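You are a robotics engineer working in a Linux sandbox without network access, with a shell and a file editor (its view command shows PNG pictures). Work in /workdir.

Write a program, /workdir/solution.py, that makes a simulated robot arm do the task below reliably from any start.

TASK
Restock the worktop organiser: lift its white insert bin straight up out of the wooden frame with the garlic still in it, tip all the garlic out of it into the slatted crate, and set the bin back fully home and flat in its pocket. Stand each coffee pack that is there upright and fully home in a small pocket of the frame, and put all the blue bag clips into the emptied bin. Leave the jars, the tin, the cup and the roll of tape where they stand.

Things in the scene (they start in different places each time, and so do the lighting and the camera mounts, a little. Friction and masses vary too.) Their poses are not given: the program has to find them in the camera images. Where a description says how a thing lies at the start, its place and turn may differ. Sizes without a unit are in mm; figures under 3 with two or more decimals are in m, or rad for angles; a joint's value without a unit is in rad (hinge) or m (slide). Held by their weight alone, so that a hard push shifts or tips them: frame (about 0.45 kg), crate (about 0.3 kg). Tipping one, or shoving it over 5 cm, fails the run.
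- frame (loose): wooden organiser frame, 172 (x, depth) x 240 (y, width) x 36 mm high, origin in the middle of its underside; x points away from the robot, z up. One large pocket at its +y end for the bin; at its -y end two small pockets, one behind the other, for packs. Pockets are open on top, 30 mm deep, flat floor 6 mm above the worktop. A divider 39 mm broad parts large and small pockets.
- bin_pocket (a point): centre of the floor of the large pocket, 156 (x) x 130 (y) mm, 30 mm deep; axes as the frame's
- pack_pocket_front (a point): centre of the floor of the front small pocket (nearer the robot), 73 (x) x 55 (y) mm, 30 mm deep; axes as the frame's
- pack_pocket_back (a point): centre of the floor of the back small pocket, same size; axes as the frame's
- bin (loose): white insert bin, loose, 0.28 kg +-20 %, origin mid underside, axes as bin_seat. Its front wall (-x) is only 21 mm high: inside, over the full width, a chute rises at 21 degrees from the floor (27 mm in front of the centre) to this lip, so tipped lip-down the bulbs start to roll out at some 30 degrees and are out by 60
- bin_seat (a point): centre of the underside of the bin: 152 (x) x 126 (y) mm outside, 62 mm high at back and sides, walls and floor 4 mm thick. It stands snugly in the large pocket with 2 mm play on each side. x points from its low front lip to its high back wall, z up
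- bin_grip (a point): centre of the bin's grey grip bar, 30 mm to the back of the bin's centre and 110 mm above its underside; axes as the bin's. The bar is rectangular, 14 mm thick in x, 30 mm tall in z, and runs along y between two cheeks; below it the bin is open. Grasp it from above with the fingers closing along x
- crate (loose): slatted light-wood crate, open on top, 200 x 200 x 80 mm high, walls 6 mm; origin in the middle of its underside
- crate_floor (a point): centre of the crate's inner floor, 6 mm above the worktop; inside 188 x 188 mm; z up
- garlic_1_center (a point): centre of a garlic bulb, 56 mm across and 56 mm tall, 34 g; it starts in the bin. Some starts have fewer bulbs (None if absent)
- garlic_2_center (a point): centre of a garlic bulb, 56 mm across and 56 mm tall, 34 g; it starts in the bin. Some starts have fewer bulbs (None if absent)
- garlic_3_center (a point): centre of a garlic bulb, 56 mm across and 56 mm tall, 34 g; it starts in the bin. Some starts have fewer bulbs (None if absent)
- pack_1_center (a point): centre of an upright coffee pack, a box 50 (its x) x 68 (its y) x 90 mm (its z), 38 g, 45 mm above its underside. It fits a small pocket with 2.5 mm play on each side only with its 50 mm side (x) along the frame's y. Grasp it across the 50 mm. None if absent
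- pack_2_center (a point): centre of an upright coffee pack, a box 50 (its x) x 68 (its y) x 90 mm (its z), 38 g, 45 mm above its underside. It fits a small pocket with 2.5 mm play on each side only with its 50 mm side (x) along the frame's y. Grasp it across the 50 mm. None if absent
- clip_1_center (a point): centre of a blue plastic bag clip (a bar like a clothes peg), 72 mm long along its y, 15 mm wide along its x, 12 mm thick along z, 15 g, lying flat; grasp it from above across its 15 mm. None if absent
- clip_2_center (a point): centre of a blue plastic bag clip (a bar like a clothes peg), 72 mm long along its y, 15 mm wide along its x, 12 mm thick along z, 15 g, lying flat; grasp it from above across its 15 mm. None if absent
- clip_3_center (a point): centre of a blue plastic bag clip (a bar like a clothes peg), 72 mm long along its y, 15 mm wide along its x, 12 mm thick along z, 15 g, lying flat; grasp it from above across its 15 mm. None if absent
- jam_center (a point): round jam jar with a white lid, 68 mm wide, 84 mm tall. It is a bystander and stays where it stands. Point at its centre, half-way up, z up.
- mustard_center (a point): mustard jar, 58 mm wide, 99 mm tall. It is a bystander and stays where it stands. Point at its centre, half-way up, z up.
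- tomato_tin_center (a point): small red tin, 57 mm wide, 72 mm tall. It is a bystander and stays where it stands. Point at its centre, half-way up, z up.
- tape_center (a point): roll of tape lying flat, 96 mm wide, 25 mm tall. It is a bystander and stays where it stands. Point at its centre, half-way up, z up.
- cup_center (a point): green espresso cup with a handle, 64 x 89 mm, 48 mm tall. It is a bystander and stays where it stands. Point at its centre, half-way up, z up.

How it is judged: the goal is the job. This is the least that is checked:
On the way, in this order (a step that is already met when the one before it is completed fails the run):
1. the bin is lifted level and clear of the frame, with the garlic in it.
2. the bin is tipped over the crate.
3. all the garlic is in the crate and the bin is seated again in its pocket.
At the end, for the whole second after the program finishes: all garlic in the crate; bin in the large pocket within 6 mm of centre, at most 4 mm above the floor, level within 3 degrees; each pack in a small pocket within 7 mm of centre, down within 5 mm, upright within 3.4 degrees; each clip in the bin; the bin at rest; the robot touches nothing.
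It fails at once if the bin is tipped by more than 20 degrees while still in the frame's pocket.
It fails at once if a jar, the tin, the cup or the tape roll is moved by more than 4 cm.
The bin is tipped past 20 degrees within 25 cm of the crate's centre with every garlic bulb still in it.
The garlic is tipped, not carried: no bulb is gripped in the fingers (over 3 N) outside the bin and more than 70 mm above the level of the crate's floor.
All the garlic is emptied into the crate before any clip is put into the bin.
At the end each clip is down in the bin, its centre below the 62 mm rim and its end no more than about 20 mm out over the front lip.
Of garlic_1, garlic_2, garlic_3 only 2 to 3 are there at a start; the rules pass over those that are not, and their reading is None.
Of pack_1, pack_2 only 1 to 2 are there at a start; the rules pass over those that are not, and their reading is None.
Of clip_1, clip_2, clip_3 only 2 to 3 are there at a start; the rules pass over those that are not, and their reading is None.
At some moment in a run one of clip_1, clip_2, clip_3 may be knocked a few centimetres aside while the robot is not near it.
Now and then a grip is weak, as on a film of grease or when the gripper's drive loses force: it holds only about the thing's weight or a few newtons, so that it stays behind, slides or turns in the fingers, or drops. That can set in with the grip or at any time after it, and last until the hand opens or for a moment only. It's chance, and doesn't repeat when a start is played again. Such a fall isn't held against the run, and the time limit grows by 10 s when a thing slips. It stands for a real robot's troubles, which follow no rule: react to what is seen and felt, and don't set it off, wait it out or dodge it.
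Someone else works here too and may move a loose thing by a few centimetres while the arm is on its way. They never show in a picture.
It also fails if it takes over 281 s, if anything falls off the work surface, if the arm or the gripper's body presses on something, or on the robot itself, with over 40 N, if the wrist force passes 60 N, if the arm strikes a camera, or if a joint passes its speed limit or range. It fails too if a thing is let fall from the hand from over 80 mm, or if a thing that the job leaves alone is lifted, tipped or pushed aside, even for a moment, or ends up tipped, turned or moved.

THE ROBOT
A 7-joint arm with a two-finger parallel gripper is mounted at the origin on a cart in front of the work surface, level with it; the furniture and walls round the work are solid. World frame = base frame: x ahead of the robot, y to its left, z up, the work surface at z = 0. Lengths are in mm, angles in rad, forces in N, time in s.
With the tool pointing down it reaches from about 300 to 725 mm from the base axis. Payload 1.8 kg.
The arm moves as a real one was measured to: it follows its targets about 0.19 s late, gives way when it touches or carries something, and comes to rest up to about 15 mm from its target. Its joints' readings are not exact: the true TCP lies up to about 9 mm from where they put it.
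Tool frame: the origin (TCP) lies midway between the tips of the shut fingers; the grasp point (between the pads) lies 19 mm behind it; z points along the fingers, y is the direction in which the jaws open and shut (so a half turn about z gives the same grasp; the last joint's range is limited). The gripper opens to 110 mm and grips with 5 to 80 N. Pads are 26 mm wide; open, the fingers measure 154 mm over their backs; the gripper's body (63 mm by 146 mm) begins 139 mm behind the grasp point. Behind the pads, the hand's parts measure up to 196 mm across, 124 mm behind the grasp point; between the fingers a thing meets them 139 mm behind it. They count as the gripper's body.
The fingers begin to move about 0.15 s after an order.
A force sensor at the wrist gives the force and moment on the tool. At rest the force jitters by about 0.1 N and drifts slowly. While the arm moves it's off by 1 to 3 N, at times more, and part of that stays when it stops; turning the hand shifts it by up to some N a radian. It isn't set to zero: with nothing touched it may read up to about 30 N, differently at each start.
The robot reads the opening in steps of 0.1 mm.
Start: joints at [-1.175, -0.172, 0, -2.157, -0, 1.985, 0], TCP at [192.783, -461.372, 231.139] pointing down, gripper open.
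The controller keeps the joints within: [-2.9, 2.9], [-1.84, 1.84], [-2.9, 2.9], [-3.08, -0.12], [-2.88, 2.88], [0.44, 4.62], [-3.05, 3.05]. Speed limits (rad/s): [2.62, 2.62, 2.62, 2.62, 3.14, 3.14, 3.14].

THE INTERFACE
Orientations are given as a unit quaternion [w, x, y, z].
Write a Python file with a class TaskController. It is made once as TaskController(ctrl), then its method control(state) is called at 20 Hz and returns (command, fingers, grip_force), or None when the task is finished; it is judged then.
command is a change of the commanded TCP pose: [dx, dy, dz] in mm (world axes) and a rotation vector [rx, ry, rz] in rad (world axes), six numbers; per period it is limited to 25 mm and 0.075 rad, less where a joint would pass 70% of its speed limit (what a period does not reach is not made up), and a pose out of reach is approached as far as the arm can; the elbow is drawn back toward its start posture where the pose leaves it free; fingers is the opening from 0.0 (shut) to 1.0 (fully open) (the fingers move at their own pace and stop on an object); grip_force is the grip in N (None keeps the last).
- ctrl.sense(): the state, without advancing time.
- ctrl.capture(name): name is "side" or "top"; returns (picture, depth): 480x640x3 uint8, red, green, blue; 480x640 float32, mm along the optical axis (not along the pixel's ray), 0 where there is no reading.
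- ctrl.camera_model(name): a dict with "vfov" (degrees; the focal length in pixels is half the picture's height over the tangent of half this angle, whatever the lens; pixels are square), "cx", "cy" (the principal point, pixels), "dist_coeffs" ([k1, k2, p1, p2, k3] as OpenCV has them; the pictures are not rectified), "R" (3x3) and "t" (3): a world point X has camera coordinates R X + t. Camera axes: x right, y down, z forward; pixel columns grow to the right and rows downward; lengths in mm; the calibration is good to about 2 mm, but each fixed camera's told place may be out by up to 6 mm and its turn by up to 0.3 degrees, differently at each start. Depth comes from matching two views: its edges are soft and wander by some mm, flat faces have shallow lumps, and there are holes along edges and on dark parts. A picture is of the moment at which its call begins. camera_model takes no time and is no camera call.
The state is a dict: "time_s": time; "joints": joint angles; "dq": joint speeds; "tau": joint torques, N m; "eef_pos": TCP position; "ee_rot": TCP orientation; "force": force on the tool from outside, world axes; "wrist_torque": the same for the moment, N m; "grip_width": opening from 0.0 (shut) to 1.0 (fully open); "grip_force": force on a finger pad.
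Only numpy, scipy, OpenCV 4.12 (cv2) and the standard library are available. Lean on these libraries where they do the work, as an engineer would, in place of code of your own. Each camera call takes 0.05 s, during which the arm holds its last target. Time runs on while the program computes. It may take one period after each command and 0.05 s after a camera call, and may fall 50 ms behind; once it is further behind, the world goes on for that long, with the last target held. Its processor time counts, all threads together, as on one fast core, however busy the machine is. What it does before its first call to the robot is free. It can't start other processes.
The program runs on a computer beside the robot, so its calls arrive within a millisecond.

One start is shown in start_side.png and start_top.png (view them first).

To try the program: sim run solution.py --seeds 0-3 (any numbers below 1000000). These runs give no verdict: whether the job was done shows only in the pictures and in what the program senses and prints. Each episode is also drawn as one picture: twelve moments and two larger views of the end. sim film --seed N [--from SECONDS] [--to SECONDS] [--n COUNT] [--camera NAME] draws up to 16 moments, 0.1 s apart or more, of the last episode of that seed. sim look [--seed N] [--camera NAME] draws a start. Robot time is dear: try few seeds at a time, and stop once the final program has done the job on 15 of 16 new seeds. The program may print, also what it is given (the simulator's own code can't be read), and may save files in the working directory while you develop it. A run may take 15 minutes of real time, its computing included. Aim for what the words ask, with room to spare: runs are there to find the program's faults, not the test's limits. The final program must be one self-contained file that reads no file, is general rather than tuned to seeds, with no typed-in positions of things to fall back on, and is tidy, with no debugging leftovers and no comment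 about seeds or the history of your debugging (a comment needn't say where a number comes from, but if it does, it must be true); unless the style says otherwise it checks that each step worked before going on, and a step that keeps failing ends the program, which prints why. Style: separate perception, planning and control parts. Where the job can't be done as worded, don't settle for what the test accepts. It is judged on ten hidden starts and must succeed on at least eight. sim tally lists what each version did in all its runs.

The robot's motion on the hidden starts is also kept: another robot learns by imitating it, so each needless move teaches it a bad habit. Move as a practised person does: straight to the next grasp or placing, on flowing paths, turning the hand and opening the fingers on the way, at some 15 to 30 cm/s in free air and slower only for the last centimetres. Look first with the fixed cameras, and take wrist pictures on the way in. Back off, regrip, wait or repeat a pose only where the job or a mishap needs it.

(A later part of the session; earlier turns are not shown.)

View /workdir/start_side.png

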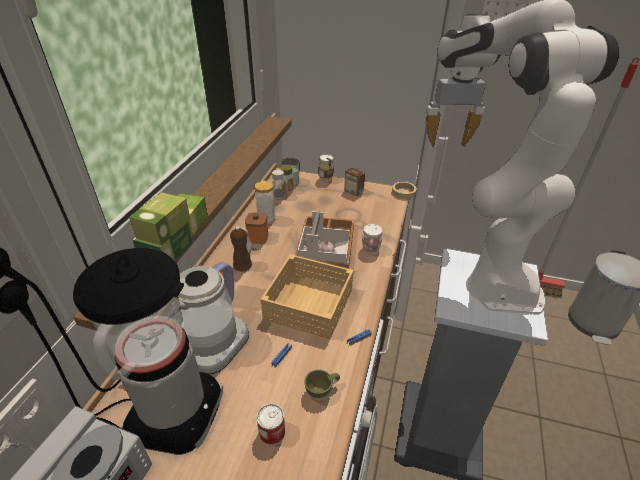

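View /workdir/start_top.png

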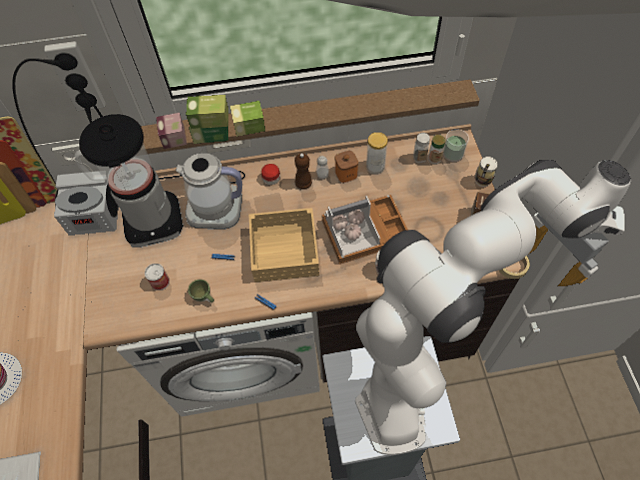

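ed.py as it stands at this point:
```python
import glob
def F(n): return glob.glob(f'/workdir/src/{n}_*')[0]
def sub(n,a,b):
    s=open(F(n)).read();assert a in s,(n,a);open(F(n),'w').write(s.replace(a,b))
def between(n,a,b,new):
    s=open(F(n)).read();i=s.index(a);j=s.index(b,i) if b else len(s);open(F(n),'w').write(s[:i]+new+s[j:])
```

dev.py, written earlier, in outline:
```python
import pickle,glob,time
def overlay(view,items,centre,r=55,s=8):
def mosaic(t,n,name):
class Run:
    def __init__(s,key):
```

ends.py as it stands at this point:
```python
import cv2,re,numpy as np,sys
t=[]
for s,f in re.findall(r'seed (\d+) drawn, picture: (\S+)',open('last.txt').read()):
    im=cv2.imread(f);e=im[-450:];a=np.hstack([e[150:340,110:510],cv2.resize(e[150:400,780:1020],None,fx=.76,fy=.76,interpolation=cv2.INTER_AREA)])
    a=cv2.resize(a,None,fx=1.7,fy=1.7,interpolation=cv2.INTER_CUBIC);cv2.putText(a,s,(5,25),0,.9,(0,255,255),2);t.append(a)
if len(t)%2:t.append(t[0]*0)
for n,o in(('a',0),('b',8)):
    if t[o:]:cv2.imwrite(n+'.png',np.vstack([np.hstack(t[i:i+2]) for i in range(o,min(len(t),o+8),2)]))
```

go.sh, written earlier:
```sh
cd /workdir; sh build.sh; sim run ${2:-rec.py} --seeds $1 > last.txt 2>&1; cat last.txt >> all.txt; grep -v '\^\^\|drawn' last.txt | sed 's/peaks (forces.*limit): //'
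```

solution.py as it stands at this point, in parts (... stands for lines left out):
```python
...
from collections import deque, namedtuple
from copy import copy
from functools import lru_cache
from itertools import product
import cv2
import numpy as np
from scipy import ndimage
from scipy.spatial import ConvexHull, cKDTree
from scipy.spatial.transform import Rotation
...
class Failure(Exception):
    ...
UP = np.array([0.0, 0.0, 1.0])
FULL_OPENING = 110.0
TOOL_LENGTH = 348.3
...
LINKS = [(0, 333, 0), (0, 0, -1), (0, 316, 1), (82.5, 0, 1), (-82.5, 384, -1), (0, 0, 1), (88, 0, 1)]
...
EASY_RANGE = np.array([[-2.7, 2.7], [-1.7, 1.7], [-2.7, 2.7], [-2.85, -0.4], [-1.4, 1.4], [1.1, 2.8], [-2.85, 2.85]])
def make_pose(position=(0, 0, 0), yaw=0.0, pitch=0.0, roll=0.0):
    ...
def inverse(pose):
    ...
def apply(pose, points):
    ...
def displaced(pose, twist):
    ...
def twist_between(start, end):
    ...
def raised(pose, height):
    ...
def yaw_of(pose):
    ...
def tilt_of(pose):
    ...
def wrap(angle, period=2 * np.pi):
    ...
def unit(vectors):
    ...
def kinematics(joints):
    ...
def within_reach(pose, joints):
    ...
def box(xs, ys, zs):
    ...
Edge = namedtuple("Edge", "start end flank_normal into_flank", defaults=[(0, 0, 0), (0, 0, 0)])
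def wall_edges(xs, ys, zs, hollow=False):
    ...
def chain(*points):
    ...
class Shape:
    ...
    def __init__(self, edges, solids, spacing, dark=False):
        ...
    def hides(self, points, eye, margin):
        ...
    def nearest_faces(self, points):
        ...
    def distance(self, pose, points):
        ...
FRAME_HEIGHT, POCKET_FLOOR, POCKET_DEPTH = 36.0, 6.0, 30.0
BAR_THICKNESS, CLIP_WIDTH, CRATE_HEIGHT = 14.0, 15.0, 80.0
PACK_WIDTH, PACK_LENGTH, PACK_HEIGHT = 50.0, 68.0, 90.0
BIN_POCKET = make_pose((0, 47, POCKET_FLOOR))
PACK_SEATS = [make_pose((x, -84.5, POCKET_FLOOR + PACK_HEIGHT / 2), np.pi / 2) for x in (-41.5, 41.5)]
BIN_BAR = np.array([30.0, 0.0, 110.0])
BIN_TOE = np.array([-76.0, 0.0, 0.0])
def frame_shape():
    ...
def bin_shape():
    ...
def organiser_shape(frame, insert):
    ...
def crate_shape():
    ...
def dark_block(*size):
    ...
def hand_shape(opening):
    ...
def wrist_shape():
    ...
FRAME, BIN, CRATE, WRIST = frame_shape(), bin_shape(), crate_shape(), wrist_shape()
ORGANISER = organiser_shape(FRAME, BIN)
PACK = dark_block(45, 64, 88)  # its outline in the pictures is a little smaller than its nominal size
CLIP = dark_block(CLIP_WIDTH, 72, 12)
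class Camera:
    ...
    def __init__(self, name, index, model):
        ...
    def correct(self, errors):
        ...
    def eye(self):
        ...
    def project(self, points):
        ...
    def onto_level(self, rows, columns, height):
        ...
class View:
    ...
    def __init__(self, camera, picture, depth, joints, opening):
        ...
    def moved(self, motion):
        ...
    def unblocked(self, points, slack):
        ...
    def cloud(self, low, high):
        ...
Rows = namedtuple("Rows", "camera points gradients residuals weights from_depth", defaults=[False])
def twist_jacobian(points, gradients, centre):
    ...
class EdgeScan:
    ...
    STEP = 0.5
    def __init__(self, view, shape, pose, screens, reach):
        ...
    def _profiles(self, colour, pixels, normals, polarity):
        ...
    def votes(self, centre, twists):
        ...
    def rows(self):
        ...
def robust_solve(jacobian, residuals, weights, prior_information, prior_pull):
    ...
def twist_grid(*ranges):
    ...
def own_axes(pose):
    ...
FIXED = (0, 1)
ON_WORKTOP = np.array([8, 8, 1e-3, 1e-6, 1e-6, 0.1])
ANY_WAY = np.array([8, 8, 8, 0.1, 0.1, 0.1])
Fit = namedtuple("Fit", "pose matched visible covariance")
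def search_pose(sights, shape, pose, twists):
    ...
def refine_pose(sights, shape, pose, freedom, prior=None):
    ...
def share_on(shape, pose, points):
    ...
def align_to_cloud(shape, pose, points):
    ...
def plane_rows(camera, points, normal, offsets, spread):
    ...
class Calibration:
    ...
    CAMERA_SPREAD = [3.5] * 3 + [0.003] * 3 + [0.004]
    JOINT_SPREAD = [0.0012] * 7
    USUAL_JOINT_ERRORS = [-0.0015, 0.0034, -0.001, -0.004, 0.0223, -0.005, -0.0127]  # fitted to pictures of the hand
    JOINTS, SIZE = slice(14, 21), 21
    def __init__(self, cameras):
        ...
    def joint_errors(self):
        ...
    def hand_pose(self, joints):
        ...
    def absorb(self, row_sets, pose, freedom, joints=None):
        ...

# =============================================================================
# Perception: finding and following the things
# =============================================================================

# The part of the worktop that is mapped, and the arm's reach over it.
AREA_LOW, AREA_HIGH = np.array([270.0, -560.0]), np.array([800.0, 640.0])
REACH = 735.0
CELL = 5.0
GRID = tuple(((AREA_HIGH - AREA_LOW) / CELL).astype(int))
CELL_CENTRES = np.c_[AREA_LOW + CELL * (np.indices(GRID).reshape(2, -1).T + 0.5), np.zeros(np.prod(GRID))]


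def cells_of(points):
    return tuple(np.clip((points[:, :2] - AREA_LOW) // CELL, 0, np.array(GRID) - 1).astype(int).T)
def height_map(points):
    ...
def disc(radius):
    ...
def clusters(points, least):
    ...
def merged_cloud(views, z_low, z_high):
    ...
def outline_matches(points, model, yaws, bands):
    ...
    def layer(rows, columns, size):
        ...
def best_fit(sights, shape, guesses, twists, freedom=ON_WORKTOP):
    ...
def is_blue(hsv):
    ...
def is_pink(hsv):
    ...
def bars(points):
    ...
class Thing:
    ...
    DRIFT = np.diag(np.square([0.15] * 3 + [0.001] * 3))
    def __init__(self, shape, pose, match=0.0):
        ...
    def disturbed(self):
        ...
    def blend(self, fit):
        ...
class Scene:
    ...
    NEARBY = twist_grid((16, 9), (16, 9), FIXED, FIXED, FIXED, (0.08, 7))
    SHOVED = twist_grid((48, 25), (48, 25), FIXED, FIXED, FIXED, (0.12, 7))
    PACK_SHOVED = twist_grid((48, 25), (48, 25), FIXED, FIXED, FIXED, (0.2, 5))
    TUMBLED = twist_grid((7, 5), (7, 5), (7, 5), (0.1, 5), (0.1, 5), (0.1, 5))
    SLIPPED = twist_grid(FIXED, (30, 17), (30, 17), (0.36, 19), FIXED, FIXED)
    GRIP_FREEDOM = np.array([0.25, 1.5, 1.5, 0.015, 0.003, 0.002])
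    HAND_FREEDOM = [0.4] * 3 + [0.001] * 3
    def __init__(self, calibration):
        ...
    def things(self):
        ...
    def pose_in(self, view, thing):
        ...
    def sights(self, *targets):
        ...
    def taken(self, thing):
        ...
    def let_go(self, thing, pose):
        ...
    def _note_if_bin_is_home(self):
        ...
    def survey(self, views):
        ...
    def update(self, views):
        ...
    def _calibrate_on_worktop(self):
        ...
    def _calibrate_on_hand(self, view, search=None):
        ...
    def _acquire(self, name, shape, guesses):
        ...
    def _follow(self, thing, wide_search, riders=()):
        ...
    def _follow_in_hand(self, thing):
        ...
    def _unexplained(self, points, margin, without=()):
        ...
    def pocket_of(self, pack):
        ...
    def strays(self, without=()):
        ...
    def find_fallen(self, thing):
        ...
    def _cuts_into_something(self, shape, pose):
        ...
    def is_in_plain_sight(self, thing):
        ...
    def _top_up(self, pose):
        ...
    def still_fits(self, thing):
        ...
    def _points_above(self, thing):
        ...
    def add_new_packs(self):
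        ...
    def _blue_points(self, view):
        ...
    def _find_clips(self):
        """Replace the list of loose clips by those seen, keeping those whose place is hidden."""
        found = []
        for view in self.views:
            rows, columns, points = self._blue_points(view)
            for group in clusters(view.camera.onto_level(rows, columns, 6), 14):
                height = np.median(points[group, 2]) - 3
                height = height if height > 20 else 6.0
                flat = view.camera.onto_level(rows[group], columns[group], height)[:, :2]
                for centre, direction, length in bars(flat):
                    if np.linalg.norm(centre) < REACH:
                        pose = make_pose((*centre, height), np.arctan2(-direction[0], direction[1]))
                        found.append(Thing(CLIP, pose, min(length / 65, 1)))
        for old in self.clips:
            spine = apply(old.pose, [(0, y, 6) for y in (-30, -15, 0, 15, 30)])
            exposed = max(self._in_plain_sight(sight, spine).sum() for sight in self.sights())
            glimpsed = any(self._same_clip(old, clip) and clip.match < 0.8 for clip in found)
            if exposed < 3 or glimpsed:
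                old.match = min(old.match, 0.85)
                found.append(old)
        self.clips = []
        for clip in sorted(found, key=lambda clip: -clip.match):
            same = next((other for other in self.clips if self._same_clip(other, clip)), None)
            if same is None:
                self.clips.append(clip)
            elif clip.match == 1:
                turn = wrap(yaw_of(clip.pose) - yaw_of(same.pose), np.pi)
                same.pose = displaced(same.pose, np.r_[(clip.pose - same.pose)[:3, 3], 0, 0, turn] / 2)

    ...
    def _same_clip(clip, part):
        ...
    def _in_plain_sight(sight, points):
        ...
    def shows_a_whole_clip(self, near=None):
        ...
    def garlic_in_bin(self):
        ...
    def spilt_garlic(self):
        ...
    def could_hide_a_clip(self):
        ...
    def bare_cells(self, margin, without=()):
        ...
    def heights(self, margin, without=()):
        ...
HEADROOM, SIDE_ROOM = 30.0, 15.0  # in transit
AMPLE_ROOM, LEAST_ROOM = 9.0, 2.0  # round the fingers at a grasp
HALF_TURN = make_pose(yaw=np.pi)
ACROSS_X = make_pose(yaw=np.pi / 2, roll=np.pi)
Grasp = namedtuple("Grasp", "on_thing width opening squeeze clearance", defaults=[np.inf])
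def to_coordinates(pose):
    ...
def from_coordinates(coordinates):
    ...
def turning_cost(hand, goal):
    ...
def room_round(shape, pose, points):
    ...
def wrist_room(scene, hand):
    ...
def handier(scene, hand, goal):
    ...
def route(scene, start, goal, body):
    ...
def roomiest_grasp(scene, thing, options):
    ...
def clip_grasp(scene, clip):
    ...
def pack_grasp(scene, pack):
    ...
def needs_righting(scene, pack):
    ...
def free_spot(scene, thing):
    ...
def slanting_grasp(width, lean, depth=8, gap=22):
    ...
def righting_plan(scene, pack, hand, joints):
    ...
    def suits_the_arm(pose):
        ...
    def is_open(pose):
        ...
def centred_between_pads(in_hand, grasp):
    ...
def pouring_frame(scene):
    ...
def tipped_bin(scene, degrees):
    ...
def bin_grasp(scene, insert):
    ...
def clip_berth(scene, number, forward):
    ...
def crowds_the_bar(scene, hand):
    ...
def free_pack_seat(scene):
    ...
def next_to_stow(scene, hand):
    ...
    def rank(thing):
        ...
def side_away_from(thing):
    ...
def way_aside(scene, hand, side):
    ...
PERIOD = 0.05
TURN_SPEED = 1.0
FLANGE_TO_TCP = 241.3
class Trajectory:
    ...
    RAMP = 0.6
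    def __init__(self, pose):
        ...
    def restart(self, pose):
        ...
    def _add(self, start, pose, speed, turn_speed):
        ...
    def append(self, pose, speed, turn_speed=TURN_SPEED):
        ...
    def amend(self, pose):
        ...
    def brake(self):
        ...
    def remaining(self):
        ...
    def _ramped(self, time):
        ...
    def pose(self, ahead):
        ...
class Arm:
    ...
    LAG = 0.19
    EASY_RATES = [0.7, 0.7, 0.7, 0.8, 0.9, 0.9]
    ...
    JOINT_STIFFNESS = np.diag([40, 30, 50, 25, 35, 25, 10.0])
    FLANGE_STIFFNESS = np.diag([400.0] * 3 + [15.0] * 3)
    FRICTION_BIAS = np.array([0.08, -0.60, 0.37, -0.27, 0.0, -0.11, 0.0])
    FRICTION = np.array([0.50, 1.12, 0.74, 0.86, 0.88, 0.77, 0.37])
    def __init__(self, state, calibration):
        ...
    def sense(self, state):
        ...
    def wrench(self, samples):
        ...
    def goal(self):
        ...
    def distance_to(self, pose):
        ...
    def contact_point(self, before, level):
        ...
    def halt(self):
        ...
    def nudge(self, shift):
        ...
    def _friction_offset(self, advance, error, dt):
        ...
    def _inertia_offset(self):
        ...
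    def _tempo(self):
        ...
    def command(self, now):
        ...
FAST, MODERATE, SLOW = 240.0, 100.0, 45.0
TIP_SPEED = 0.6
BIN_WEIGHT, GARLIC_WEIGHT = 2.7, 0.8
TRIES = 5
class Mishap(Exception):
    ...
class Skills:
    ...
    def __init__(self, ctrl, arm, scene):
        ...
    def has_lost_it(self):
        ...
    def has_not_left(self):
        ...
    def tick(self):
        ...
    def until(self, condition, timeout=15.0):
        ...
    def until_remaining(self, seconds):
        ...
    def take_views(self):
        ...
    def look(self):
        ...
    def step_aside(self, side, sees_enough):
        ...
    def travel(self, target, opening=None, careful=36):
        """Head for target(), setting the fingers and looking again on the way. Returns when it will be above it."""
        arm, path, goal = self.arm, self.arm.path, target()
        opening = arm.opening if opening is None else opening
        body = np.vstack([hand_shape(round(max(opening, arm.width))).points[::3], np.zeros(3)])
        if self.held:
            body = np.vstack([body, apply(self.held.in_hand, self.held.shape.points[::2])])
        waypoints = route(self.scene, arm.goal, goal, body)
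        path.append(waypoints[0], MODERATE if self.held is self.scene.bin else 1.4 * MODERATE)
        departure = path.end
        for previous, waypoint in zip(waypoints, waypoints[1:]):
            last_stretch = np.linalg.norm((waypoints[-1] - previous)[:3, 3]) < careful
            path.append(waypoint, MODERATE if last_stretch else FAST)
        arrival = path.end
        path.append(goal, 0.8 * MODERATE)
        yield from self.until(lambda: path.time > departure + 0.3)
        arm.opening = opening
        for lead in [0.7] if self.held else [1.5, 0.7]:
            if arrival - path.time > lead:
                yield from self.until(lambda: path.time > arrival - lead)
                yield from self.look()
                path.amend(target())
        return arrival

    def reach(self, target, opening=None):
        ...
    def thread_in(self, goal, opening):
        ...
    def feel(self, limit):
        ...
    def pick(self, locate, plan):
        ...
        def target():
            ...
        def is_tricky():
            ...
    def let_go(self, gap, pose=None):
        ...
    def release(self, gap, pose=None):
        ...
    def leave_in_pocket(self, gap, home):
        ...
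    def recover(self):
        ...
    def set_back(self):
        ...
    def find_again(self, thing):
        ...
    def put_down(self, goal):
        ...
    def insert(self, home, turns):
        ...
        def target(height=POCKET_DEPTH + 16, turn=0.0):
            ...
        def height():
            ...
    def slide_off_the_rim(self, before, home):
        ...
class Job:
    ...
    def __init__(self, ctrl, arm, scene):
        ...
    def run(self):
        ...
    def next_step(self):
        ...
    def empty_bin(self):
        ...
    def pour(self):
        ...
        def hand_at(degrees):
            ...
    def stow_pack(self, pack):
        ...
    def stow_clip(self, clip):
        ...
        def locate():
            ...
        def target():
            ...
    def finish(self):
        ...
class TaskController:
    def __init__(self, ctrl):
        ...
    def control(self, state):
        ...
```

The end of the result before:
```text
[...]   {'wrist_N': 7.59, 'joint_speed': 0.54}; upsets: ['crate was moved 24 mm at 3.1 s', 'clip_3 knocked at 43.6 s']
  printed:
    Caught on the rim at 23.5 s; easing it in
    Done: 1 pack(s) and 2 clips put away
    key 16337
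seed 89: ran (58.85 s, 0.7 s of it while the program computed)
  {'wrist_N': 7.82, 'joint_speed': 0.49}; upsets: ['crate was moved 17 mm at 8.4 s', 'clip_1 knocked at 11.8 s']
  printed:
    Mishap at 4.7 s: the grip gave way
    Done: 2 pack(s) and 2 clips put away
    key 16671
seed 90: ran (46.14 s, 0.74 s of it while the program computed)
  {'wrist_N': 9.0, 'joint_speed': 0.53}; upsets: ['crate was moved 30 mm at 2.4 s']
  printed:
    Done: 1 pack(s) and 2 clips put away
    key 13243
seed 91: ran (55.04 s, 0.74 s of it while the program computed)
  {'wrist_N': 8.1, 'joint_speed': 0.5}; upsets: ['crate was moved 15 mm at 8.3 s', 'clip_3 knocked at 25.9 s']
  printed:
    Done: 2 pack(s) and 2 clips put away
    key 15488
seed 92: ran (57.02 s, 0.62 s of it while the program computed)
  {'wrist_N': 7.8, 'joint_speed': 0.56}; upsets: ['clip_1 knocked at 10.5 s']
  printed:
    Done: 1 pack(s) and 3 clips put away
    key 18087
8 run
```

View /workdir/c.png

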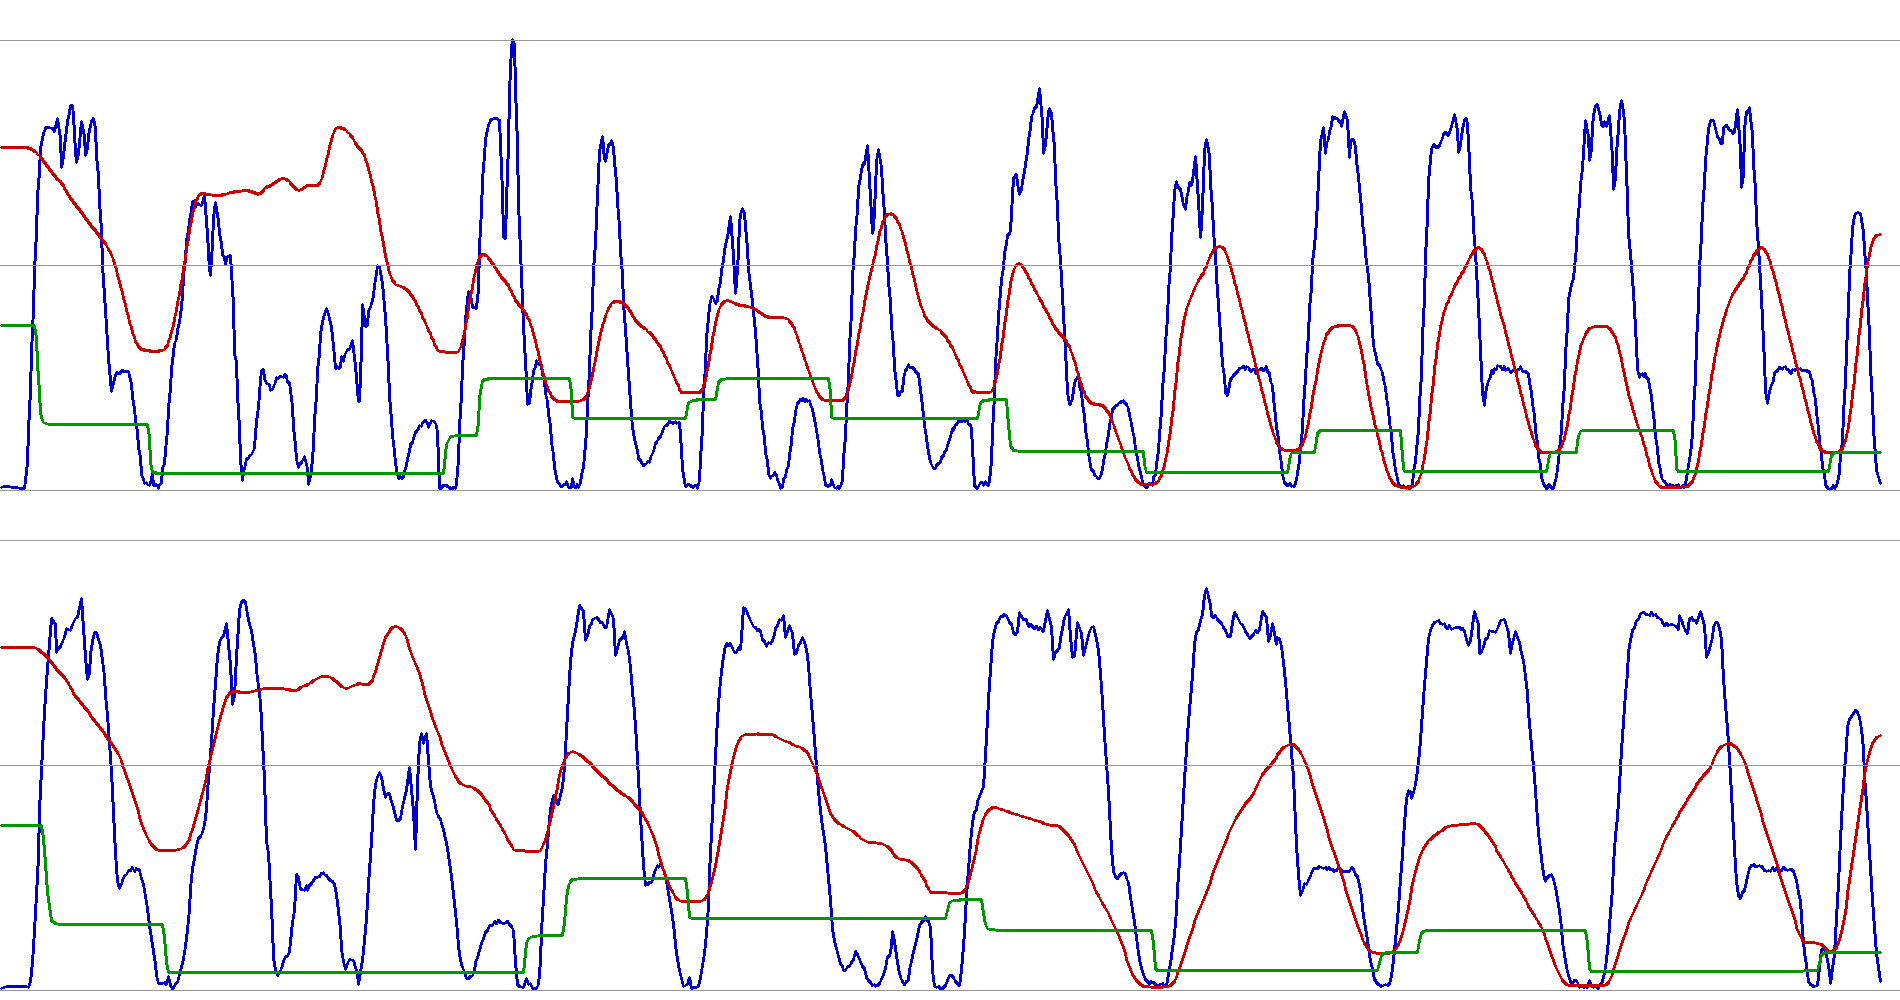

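```bash
cd /workdir && python - <<'E'
from ed import *
sub(6,"""        path.append(goal, 0.8 * MODERATE)
""","""        if (waypoints[-1] - goal)[2, 3] > 75:
            path.append(raised(goal, 45), 1.8 * MODERATE)
        path.append(goal, 0.8 * MODERATE)
""")
from dev import *
r=Run('16802');T=[];C=np.array([551,486,6.])
for k in range(len(r.times)):
  if 30<r.times[k]<66:
    sc=r.scene(k);print('%.1f'%r.times[k],[(c.pose[:3,3],round(c.match,2)) for c in sc.clips],r.cal.hand_pose(sc.views[0].joints)[:3,3])
    for v in sc.views: T+=[overlay(v,[(CLIP,c.pose) for c in sc.clips],C,40,3)];cv2.putText(T[-1],'%.1f'%r.times[k],(5,20),0,.7,(0,255,255),2)
mosaic(T[:48],8,'a.png')
E
```

View /workdir/a.png

```text
30.9 [(array([538.86, 480.98,   6.  ]), 1)] [ 576.48 -185.44   28.04]
33.6 [] [559.16  73.49 135.44]
34.8 [(array([551.01, 486.12,   6.  ]), 1)] [558.52  94.24 182.55]
35.4 [(array([551.04, 486.15,   6.  ]), 1)] [556.36 112.64 177.56]
36.2 [] [550.74 277.79 117.26]
37.3 [] [549.68 294.98 159.43]
38.2 [] [551.71 294.92 168.25]
38.9 [] [573.25 256.78 177.75]
39.7 [] [633.88  94.07 199.8 ]
40.4 [] [635.9  -82.69 201.16]
41.2 [] [ 589.87 -252.71  202.67]
41.8 [] [ 533.43 -366.93  202.26]
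42.6 [] [ 530.18 -380.3   199.31]
43.4 [] [ 551.65 -340.77  199.96]
44.2 [] [ 622.77 -166.34  199.91]
45.0 [] [642.33  21.19 200.12]
45.8 [] [606.83 206.25 200.05]
46.6 [] [518.94 372.96 199.95]
47.2 [(array([555.28, 467.16,   6.  ]), np.float64(0.39))] [435.63 468.25 200.46]
48.5 [] [526.29 459.5   74.66]
49.6 [] [535.13 454.43 113.52]
50.7 [] [534.72 453.68 171.21]
51.5 [] [551.3  413.8  176.35]
52.2 [] [600.1  242.01 200.97]
52.9 [] [637.99  80.2  201.69]
53.7 [] [635.53 -96.95 202.47]
54.4 [] [ 590.19 -255.43  203.64]
55.0 [] [ 532.93 -367.8   202.5 ]
55.8 [] [ 529.59 -379.4   199.57]
56.5 [] [ 551.15 -339.87  200.21]
57.3 [] [ 622.17 -165.42  200.19]
58.1 [] [641.68  22.1  200.56]
58.9 [] [606.13 207.17 200.61]
59.7 [] [518.3  373.92 200.61]
60.3 [(array([553.95, 476.17,   6.  ]), np.float64(0.68))] [435.11 469.26 201.1 ]
61.6 [(array([553.95, 476.17,   6.  ]), np.float64(0.68))] [524.6  468.25  74.58]
65.7 [] [560.73  69.43 142.7 ]
```

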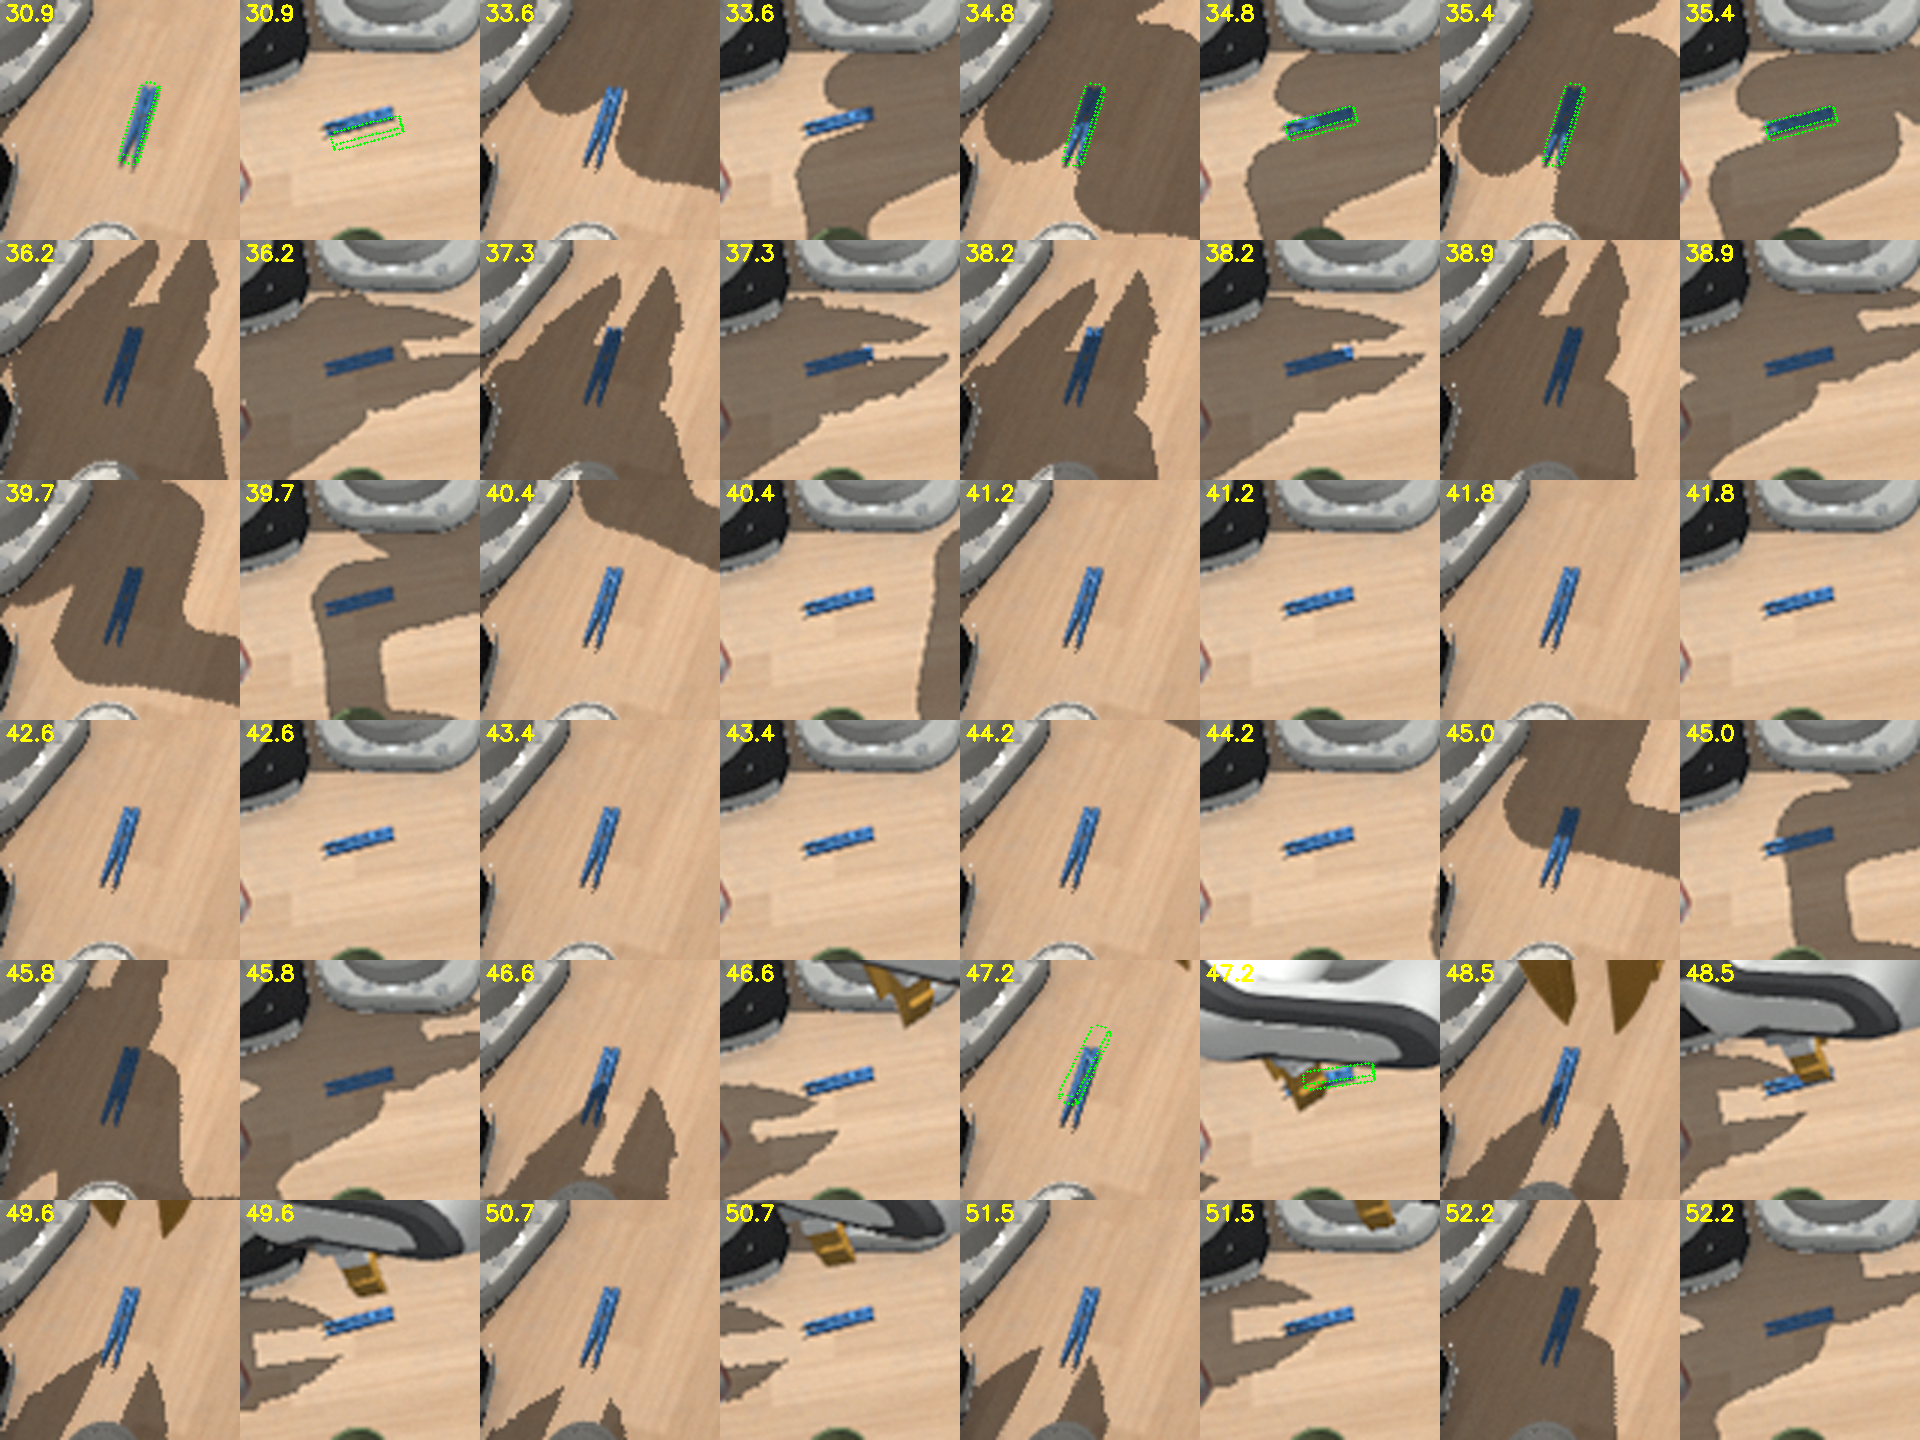

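```bash
cd /workdir && python - <<'E'
from ed import *
sub(3,"REACH = 735.0\n","REACH, FULL_STRETCH = 735.0, 785.0\n")
sub(3,"""                    if np.linalg.norm(centre) < REACH:""","""                    if np.linalg.norm(centre) < (FULL_STRETCH if length > 50 and height < 20 else REACH):""")
E
python - <<'E'
from dev import *
import re
print([within_reach(make_pose((r*.76,r*.65,3),.7,0,np.pi),np.array([0,.2,0,-2.1,0,2.3,0])) for r in (735,760,785,795)])
for key in re.findall(r'key (\d+)',open('last.txt').read()):
    r=Run(key);far=[]
    for k in range(len(r.times)):
        sc=r.scene(k);sc.clips=[];sc._find_clips();far+=[tuple((c.pose[:2,3]/10).round()*10) for c in sc.clips if np.linalg.norm(c.pose[:2,3])>725]
    print(key,set(far))
E
rm data/r*; sh go.sh 65,93-103 | grep -v ' w[0-9]'; python ends.py
```

```text
[np.True_, np.True_, np.True_, np.True_]
16428 set()
16802 {(np.float64(550.0), np.float64(490.0))}
14916 set()
16337 set()
16671 set()
13243 set()
15488 set()
18087 set()
seed 65: ran (44.4 s, 0.9 s of it while the program computed)
  {'wrist_N': 7.62, 'joint_speed': 0.52}; upsets: ['crate was moved 23 mm at 9.6 s', 'clip_3 knocked at 30.8 s']
  printed:
    Done: 1 pack(s) and 2 clips put away
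    key 16802
seed 93: ran (55.74 s, 0.59 s of it while the program computed)
  {'wrist_N': 7.53, 'joint_speed': 0.51}; upsets: ['clip_1 knocked at 37.6 s']
  printed:
    Done: 1 pack(s) and 3 clips put away
    key 16206
seed 94: ran (53.43 s, 0.58 s of it while the program computed)
  {'wrist_N': 7.87, 'joint_speed': 0.53}; upsets: ['crate was moved 22 mm at 8.5 s', 'clip_1 knocked at 20.2 s']
  printed:
    Mishap at 5.1 s: the grip gave way
    Done: 1 pack(s) and 3 clips put away
    key 16231
seed 95: ran (49.07 s, 0.57 s of it while the program computed)
  {'wrist_N': 7.74, 'joint_speed': 0.54}; upsets: ['crate was moved 34 mm at 6.6 s', 'clip_1 knocked at 23.5 s']
  printed:
    Mishap at 40.4 s: the grip gave way
    Done: 1 pack(s) and 2 clips put away
    key 15212
seed 96: ran (55.98 s, 0.83 s of it while the program computed)
  {'wrist_N': 7.81, 'joint_speed': 0.49}
  printed:
    Done: 2 pack(s) and 2 clips put away
    key 13118
seed 97: ran (53.75 s, 0.65 s of it while the program computed)
  {'wrist_N': 8.25, 'joint_speed': 0.51}
  printed:
    Done: 1 pack(s) and 3 clips put away
    key 14135
seed 98: ran (50.15 s, 0.85 s of it while the program computed)
  {'wrist_N': 8.91, 'joint_speed': 0.52}; upsets: ['crate was moved 30 mm at 6.3 s', 'clip_1 knocked at 39.7 s']
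  printed:
    Done: 1 pack(s) and 3 clips put away
    key 19062
seed 99: ran (62.56 s, 0.66 s of it while the program computed)
  {'wrist_N': 8.27, 'joint_speed': 0.53}; upsets: ['crate was moved 22 mm at 6.2 s', 'clip_2 knocked at 31.7 s']
  printed:
    Done: 2 pack(s) and 3 clips put away
    key 15021
seed 100: ran (62.85 s, 0.65 s of it while the program computed)
  {'wrist_N': 7.67, 'joint_speed': 0.45}; upsets: ['clip_3 knocked at 8.1 s']
  printed:
    Done: 2 pack(s) and 3 clips put away
    key 14654
seed 101: ran (47.63 s, 0.62 s of it while the program computed)
  {'wrist_N': 9.47, 'joint_speed': 0.53}; upsets: ['clip_1 knocked at 30.4 s']
  printed:
    Done: 1 pack(s) and 3 clips put away
    key 15577
seed 102: ran (51.98 s, 0.58 s of it while the program computed)
  {'wrist_N': 7.76, 'joint_speed': 0.51}; upsets: ['crate was moved 26 mm at 7.8 s', 'clip_2 knocked at 10.8 s']
  printed:
    Done: 1 pack(s) and 3 clips put away
    key 18901
seed 103: ran (54.36 s, 0.66 s of it while the program computed)
  {'wrist_N': 8.78, 'joint_speed': 0.55}; upsets: ['crate was moved 18 mm at 4.1 s', 'clip_2 knocked at 26.3 s']
  printed:
    Caught on the rim at 23.8 s; easing it in
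    Done: 2 pack(s) and 2 clips put away
    key 16273
12 run
```

View /workdir/a.png

```bash
cd /workdir && sim tally | tail -12 | cut -c1-400; cat > t9.py <<'E'
from dev import *
import re
# bystander shift: compare first and last pictures around each fixture cluster
for key in re.findall(r'key (\d+)',open('last.txt').read()):
    r=Run(key);s0=r.scene(0);V0=s0.views;p,_=merged_cloud(V0,18,110);p=p[s0._unexplained(p,16)&(p[:,1]>-535)&(p[:,0]<680)];o=[]
    C=[np.median(p[g],axis=0) for g in clusters(p,100) if np.ptp(p[g,:2],axis=0).max()<115]
    last=[r.scene(k).views for k in range(len(r.times)-5,len(r.times))]
    for c in C:
        best=(0,None)
        for V in last:
            for a,b in zip(V0,V):
                u,v=a.camera.project(c[None])[0][0].astype(int)
                if v>455: continue
                m=cv2.matchTemplate(b.colour[v-18:v+18,u-18:u+18],a.colour[v-12:v+12,u-12:u+12],cv2.TM_CCOEFF_NORMED);_,s,_,l=cv2.minMaxLoc(m)
                best=max(best,(round(s,2),(l[0]-6,l[1]-6)))
        o.append(best)
    print(key,o)
E
python t9.py; python - <<'E'
import re
s=open('/workdir/solution.py').read()
names=set(re.findall(r'def (\w+)',s))|set(re.findall(r'\b[A-Z][A-Z_]{2,}\b',s))
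print([n for n in names if len(re.findall(r'\b'+n+r'\b',s))<2]); print(len(s.splitlines()), max(map(len,s.splitlines())))
print([l for l in s.splitlines() if '#' in l and '====' not in l])
E
```

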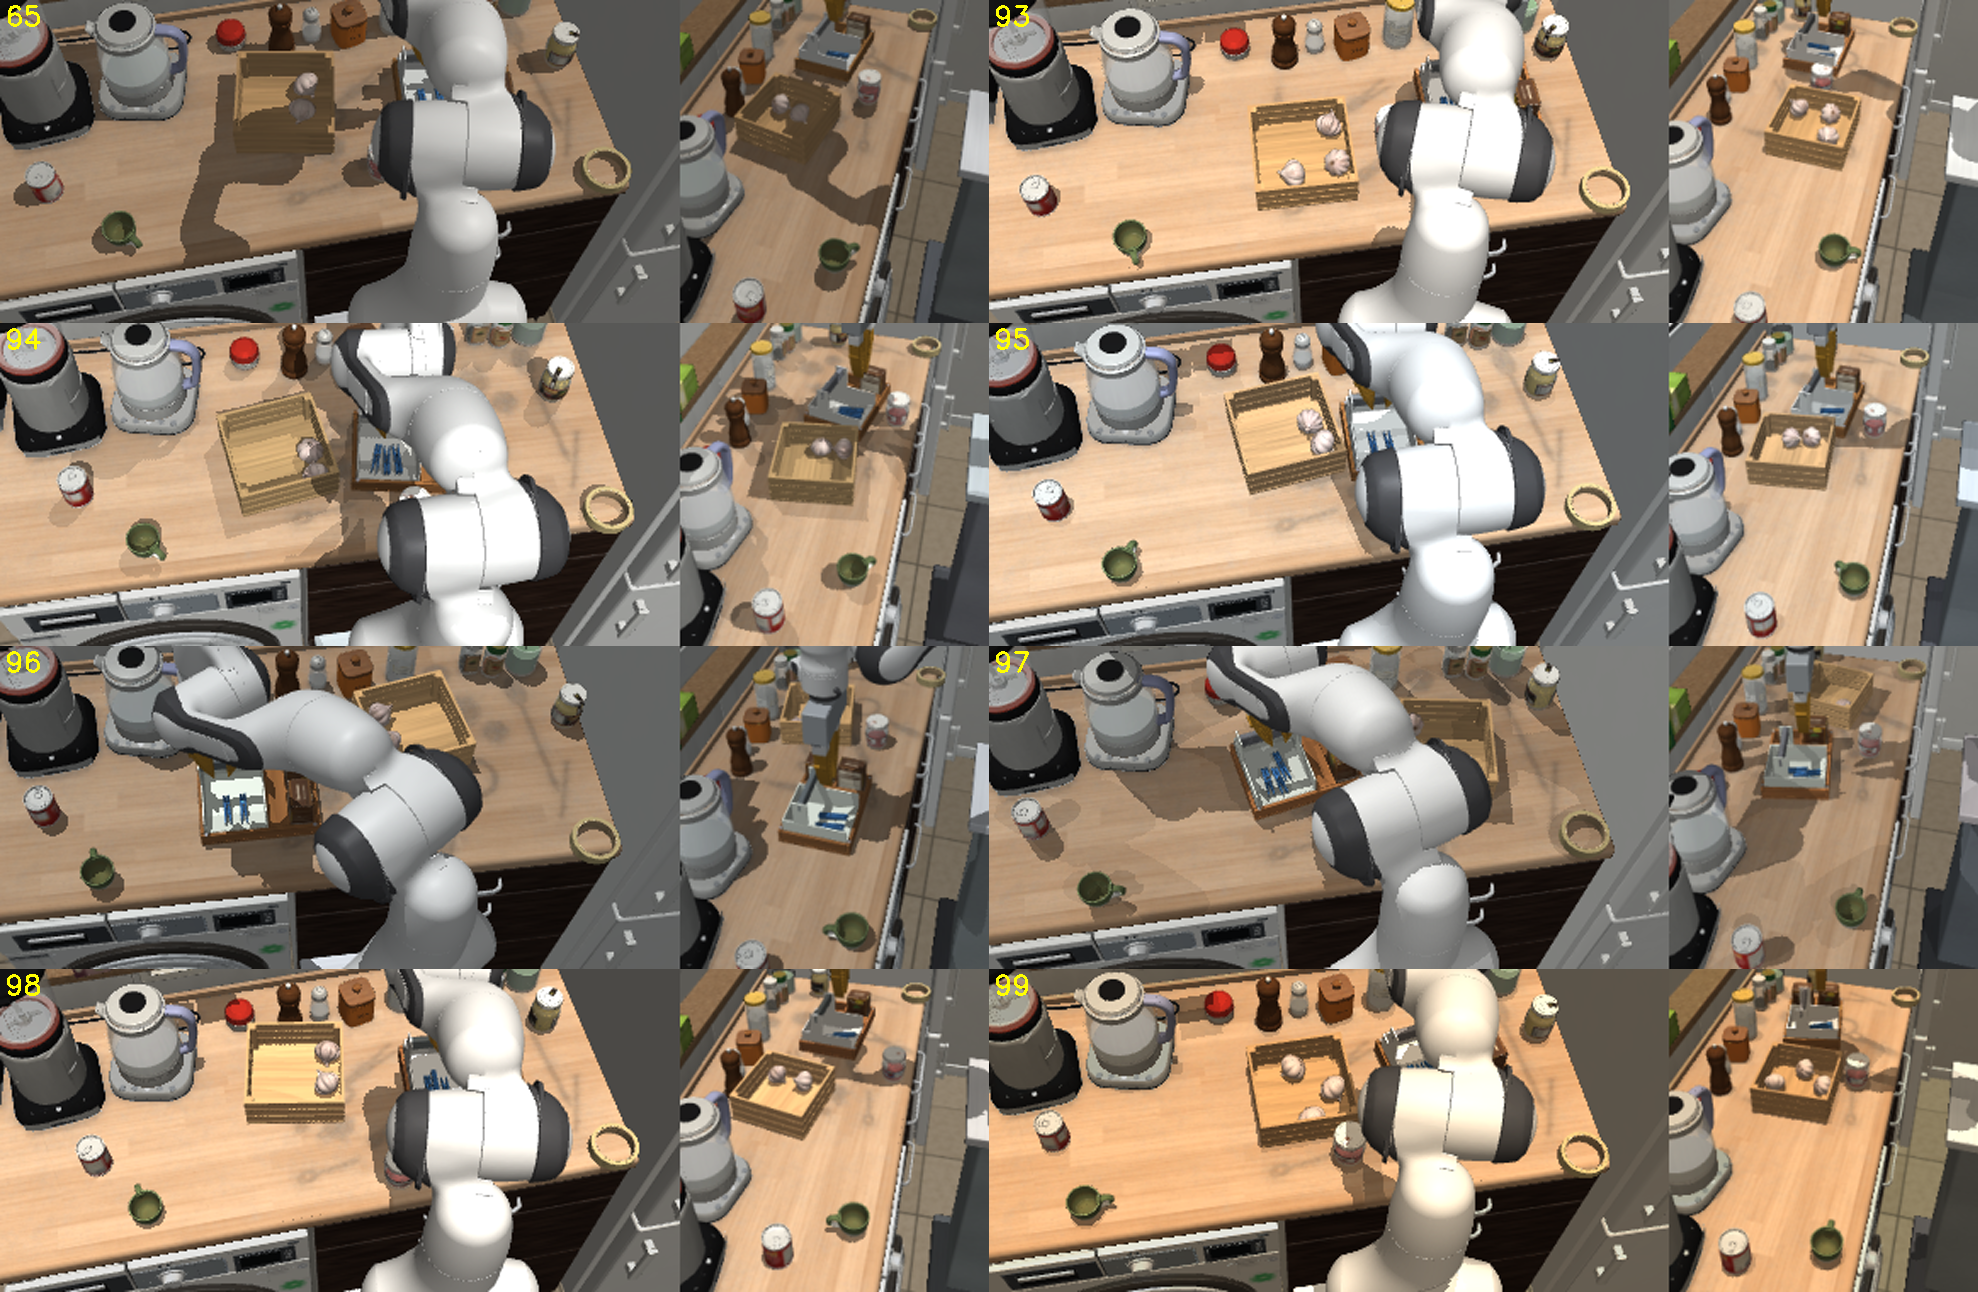

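```text
version 14, inj.py: 6 runs, on seeds 33,40-44; peak wrist force 19 N, highest fall 96 mm, largest shift of a thing to be left alone 0 mm
version 15, inj.py: 3 runs, on seeds 33,42,44; peak wrist force 12 N, highest fall 750 mm, largest shift of a thing to be left alone 0 mm
version 16, inj.py: 8 runs, on seeds 45-52; peak wrist force 8 N, highest fall 116 mm, largest shift of a thing to be left alone 16 mm
version 17, rec.py: 1 runs, on seeds 52; peak wrist force 9 N, highest fall 110 mm, largest shift of a thing to be left alone 7 mm
version 18, inj.py: 8 runs, on seeds 53-60; peak wrist force 11 N, highest fall 111 mm, largest shift of a thing to be left alone 0 mm
version 19, rec.py: 8 runs, on seeds 53,55-56,59-63; peak wrist force 9 N, highest fall 89 mm, largest shift of a thing to be left alone 0 mm
version 20, rec.py: 12 runs, on seeds 55,64-74; peak wrist force 12 N, highest fall 117 mm, largest shift of a thing to be left alone 4 mm
version 21, rec.py: 3 runs, on seeds 52,65,72; peak wrist force 8 N, highest fall 107 mm, largest shift of a thing to be left alone 8 mm
version 22, rec.py: 12 runs, on seeds 75-86; peak wrist force 10 N, highest fall 102 mm, largest shift of a thing to be left alone 0 mm
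version 23, rec.py: 8 runs, on seeds 65,75,87-92; peak wrist force 9 N, highest fall 98 mm, largest shift of a thing to be left alone 0 mm
version 24, rec.py: 12 runs, on seeds 65,93-103; peak wrist force 10 N, highest fall 100 mm, largest shift of a thing to be left alone 0 mm
The program as it stands hasn't run.
16802 [(1.0, (0, 0)), (1.0, (0, 0)), (1.0, (0, 0)), (1.0, (0, 0))]
16206 [(0.72, (0, 0)), (1.0, (0, 0)), (1.0, (0, 0)), (0.93, (0, 0)), (1.0, (0, 0))]
16231 [(0.84, (0, 0)), (1.0, (0, 0)), (1.0, (0, 0)), (0.9, (0, 0))]
15212 [(0.93, (0, 0)), (1.0, (0, 0)), (1.0, (0, 0)), (1.0, (0, 0)), (1.0, (0, 0))]
13118 [(1.0, (0, 0)), (1.0, (0, 0)), (1.0, (0, 0)), (1.0, (0, 0))]
14135 [(0.99, (0, 0)), (0.99, (0, 0)), (1.0, (0, 0)), (1.0, (0, 0))]
19062 [(1.0, (0, 0)), (1.0, (0, 0)), (1.0, (0, 0)), (1.0, (0, 0))]
15021 [(1.0, (0, 0)), (1.0, (0, 0)), (0.83, (0, 0)), (1.0, (0, 0)), (1.0, (0, 0))]
14654 [(1.0, (0, 0)), (1.0, (0, 0))]
15577 [(1.0, (0, 0)), (1.0, (0, 0)), (1.0, (0, 0)), (1.0, (0, 0))]
18901 [(1.0, (0, 0)), (1.0, (0, 0)), (1.0, (0, 0)), (1.0, (0, 0)), (1.0, (0, 0))]
16273 [(0.95, (0, 0)), (0.99, (0, 0)), (1.0, (0, 0)), (1.0, (0, 0)), (1.0, (0, 0))]
['BORDER_REPLICATE', 'INTER_NEAREST', 'BORDER_CONSTANT', 'MORPH_ELLIPSE', 'INTER_LINEAR']
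1857 120
['# Geometry', '# Modified Denavit-Hartenberg rows: a, d, sin(alpha).', "# Well inside the joints' limits, with the wrist neither folded nor stretched straight.", '# Seen from the side that flank_normal points to, the picture is darker towards into_flank.', 'PACK = dark_block(45, 64, 88)  # its outline in the pictures is a little smaller than its nominal size', '# Perception: cameras, edge fitting and self-calibration', '# Linear measurements: moving a point by d explains gradient . d of its residual.', '        self.trust = np.where(shape.into_flanks[seen, 2] > 0, 0.25, 1)  # shadows blur the foot of a wall', '        # Samples on one edge share part of their error, so a long edge must not count as many.', '    USUAL_JOINT_ERRORS = [-0.0015, 0.0034, -0.001, -0.004, 0.0223, -0.005, -0.0127]  # fitted to pictures of the hand', '# Perception: finding and following the things', "# The part of the worktop that is mapped, and the arm's reach over it.", '            # A standing thing shows the same errors in every picture, so a repeated look counts for little.', "        # The bin's place in the hand is known better from its pocket than from a view, unless it has slid.", '        one_bulb = 600  # square mm', '# Planning', 'HEADROOM, SIDE_ROOM = 30.0, 15.0  # in transit', 'AMPLE_ROOM, LEAST_ROOM = 9.0, 2.0  # round the fingers at a grasp', '# Control', '    # Fitted to logged motion, in N, m and rad.', '        # A target is held for a second period while a picture is taken, so it is aimed further ahead.', '        # What the robot did not reach of a command is not made up, so a large lasting error is added again.', '# Task: each step is a generator that yields once per control period', '        if do.held:  # it would not go in, so it is gripped afresh']
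```

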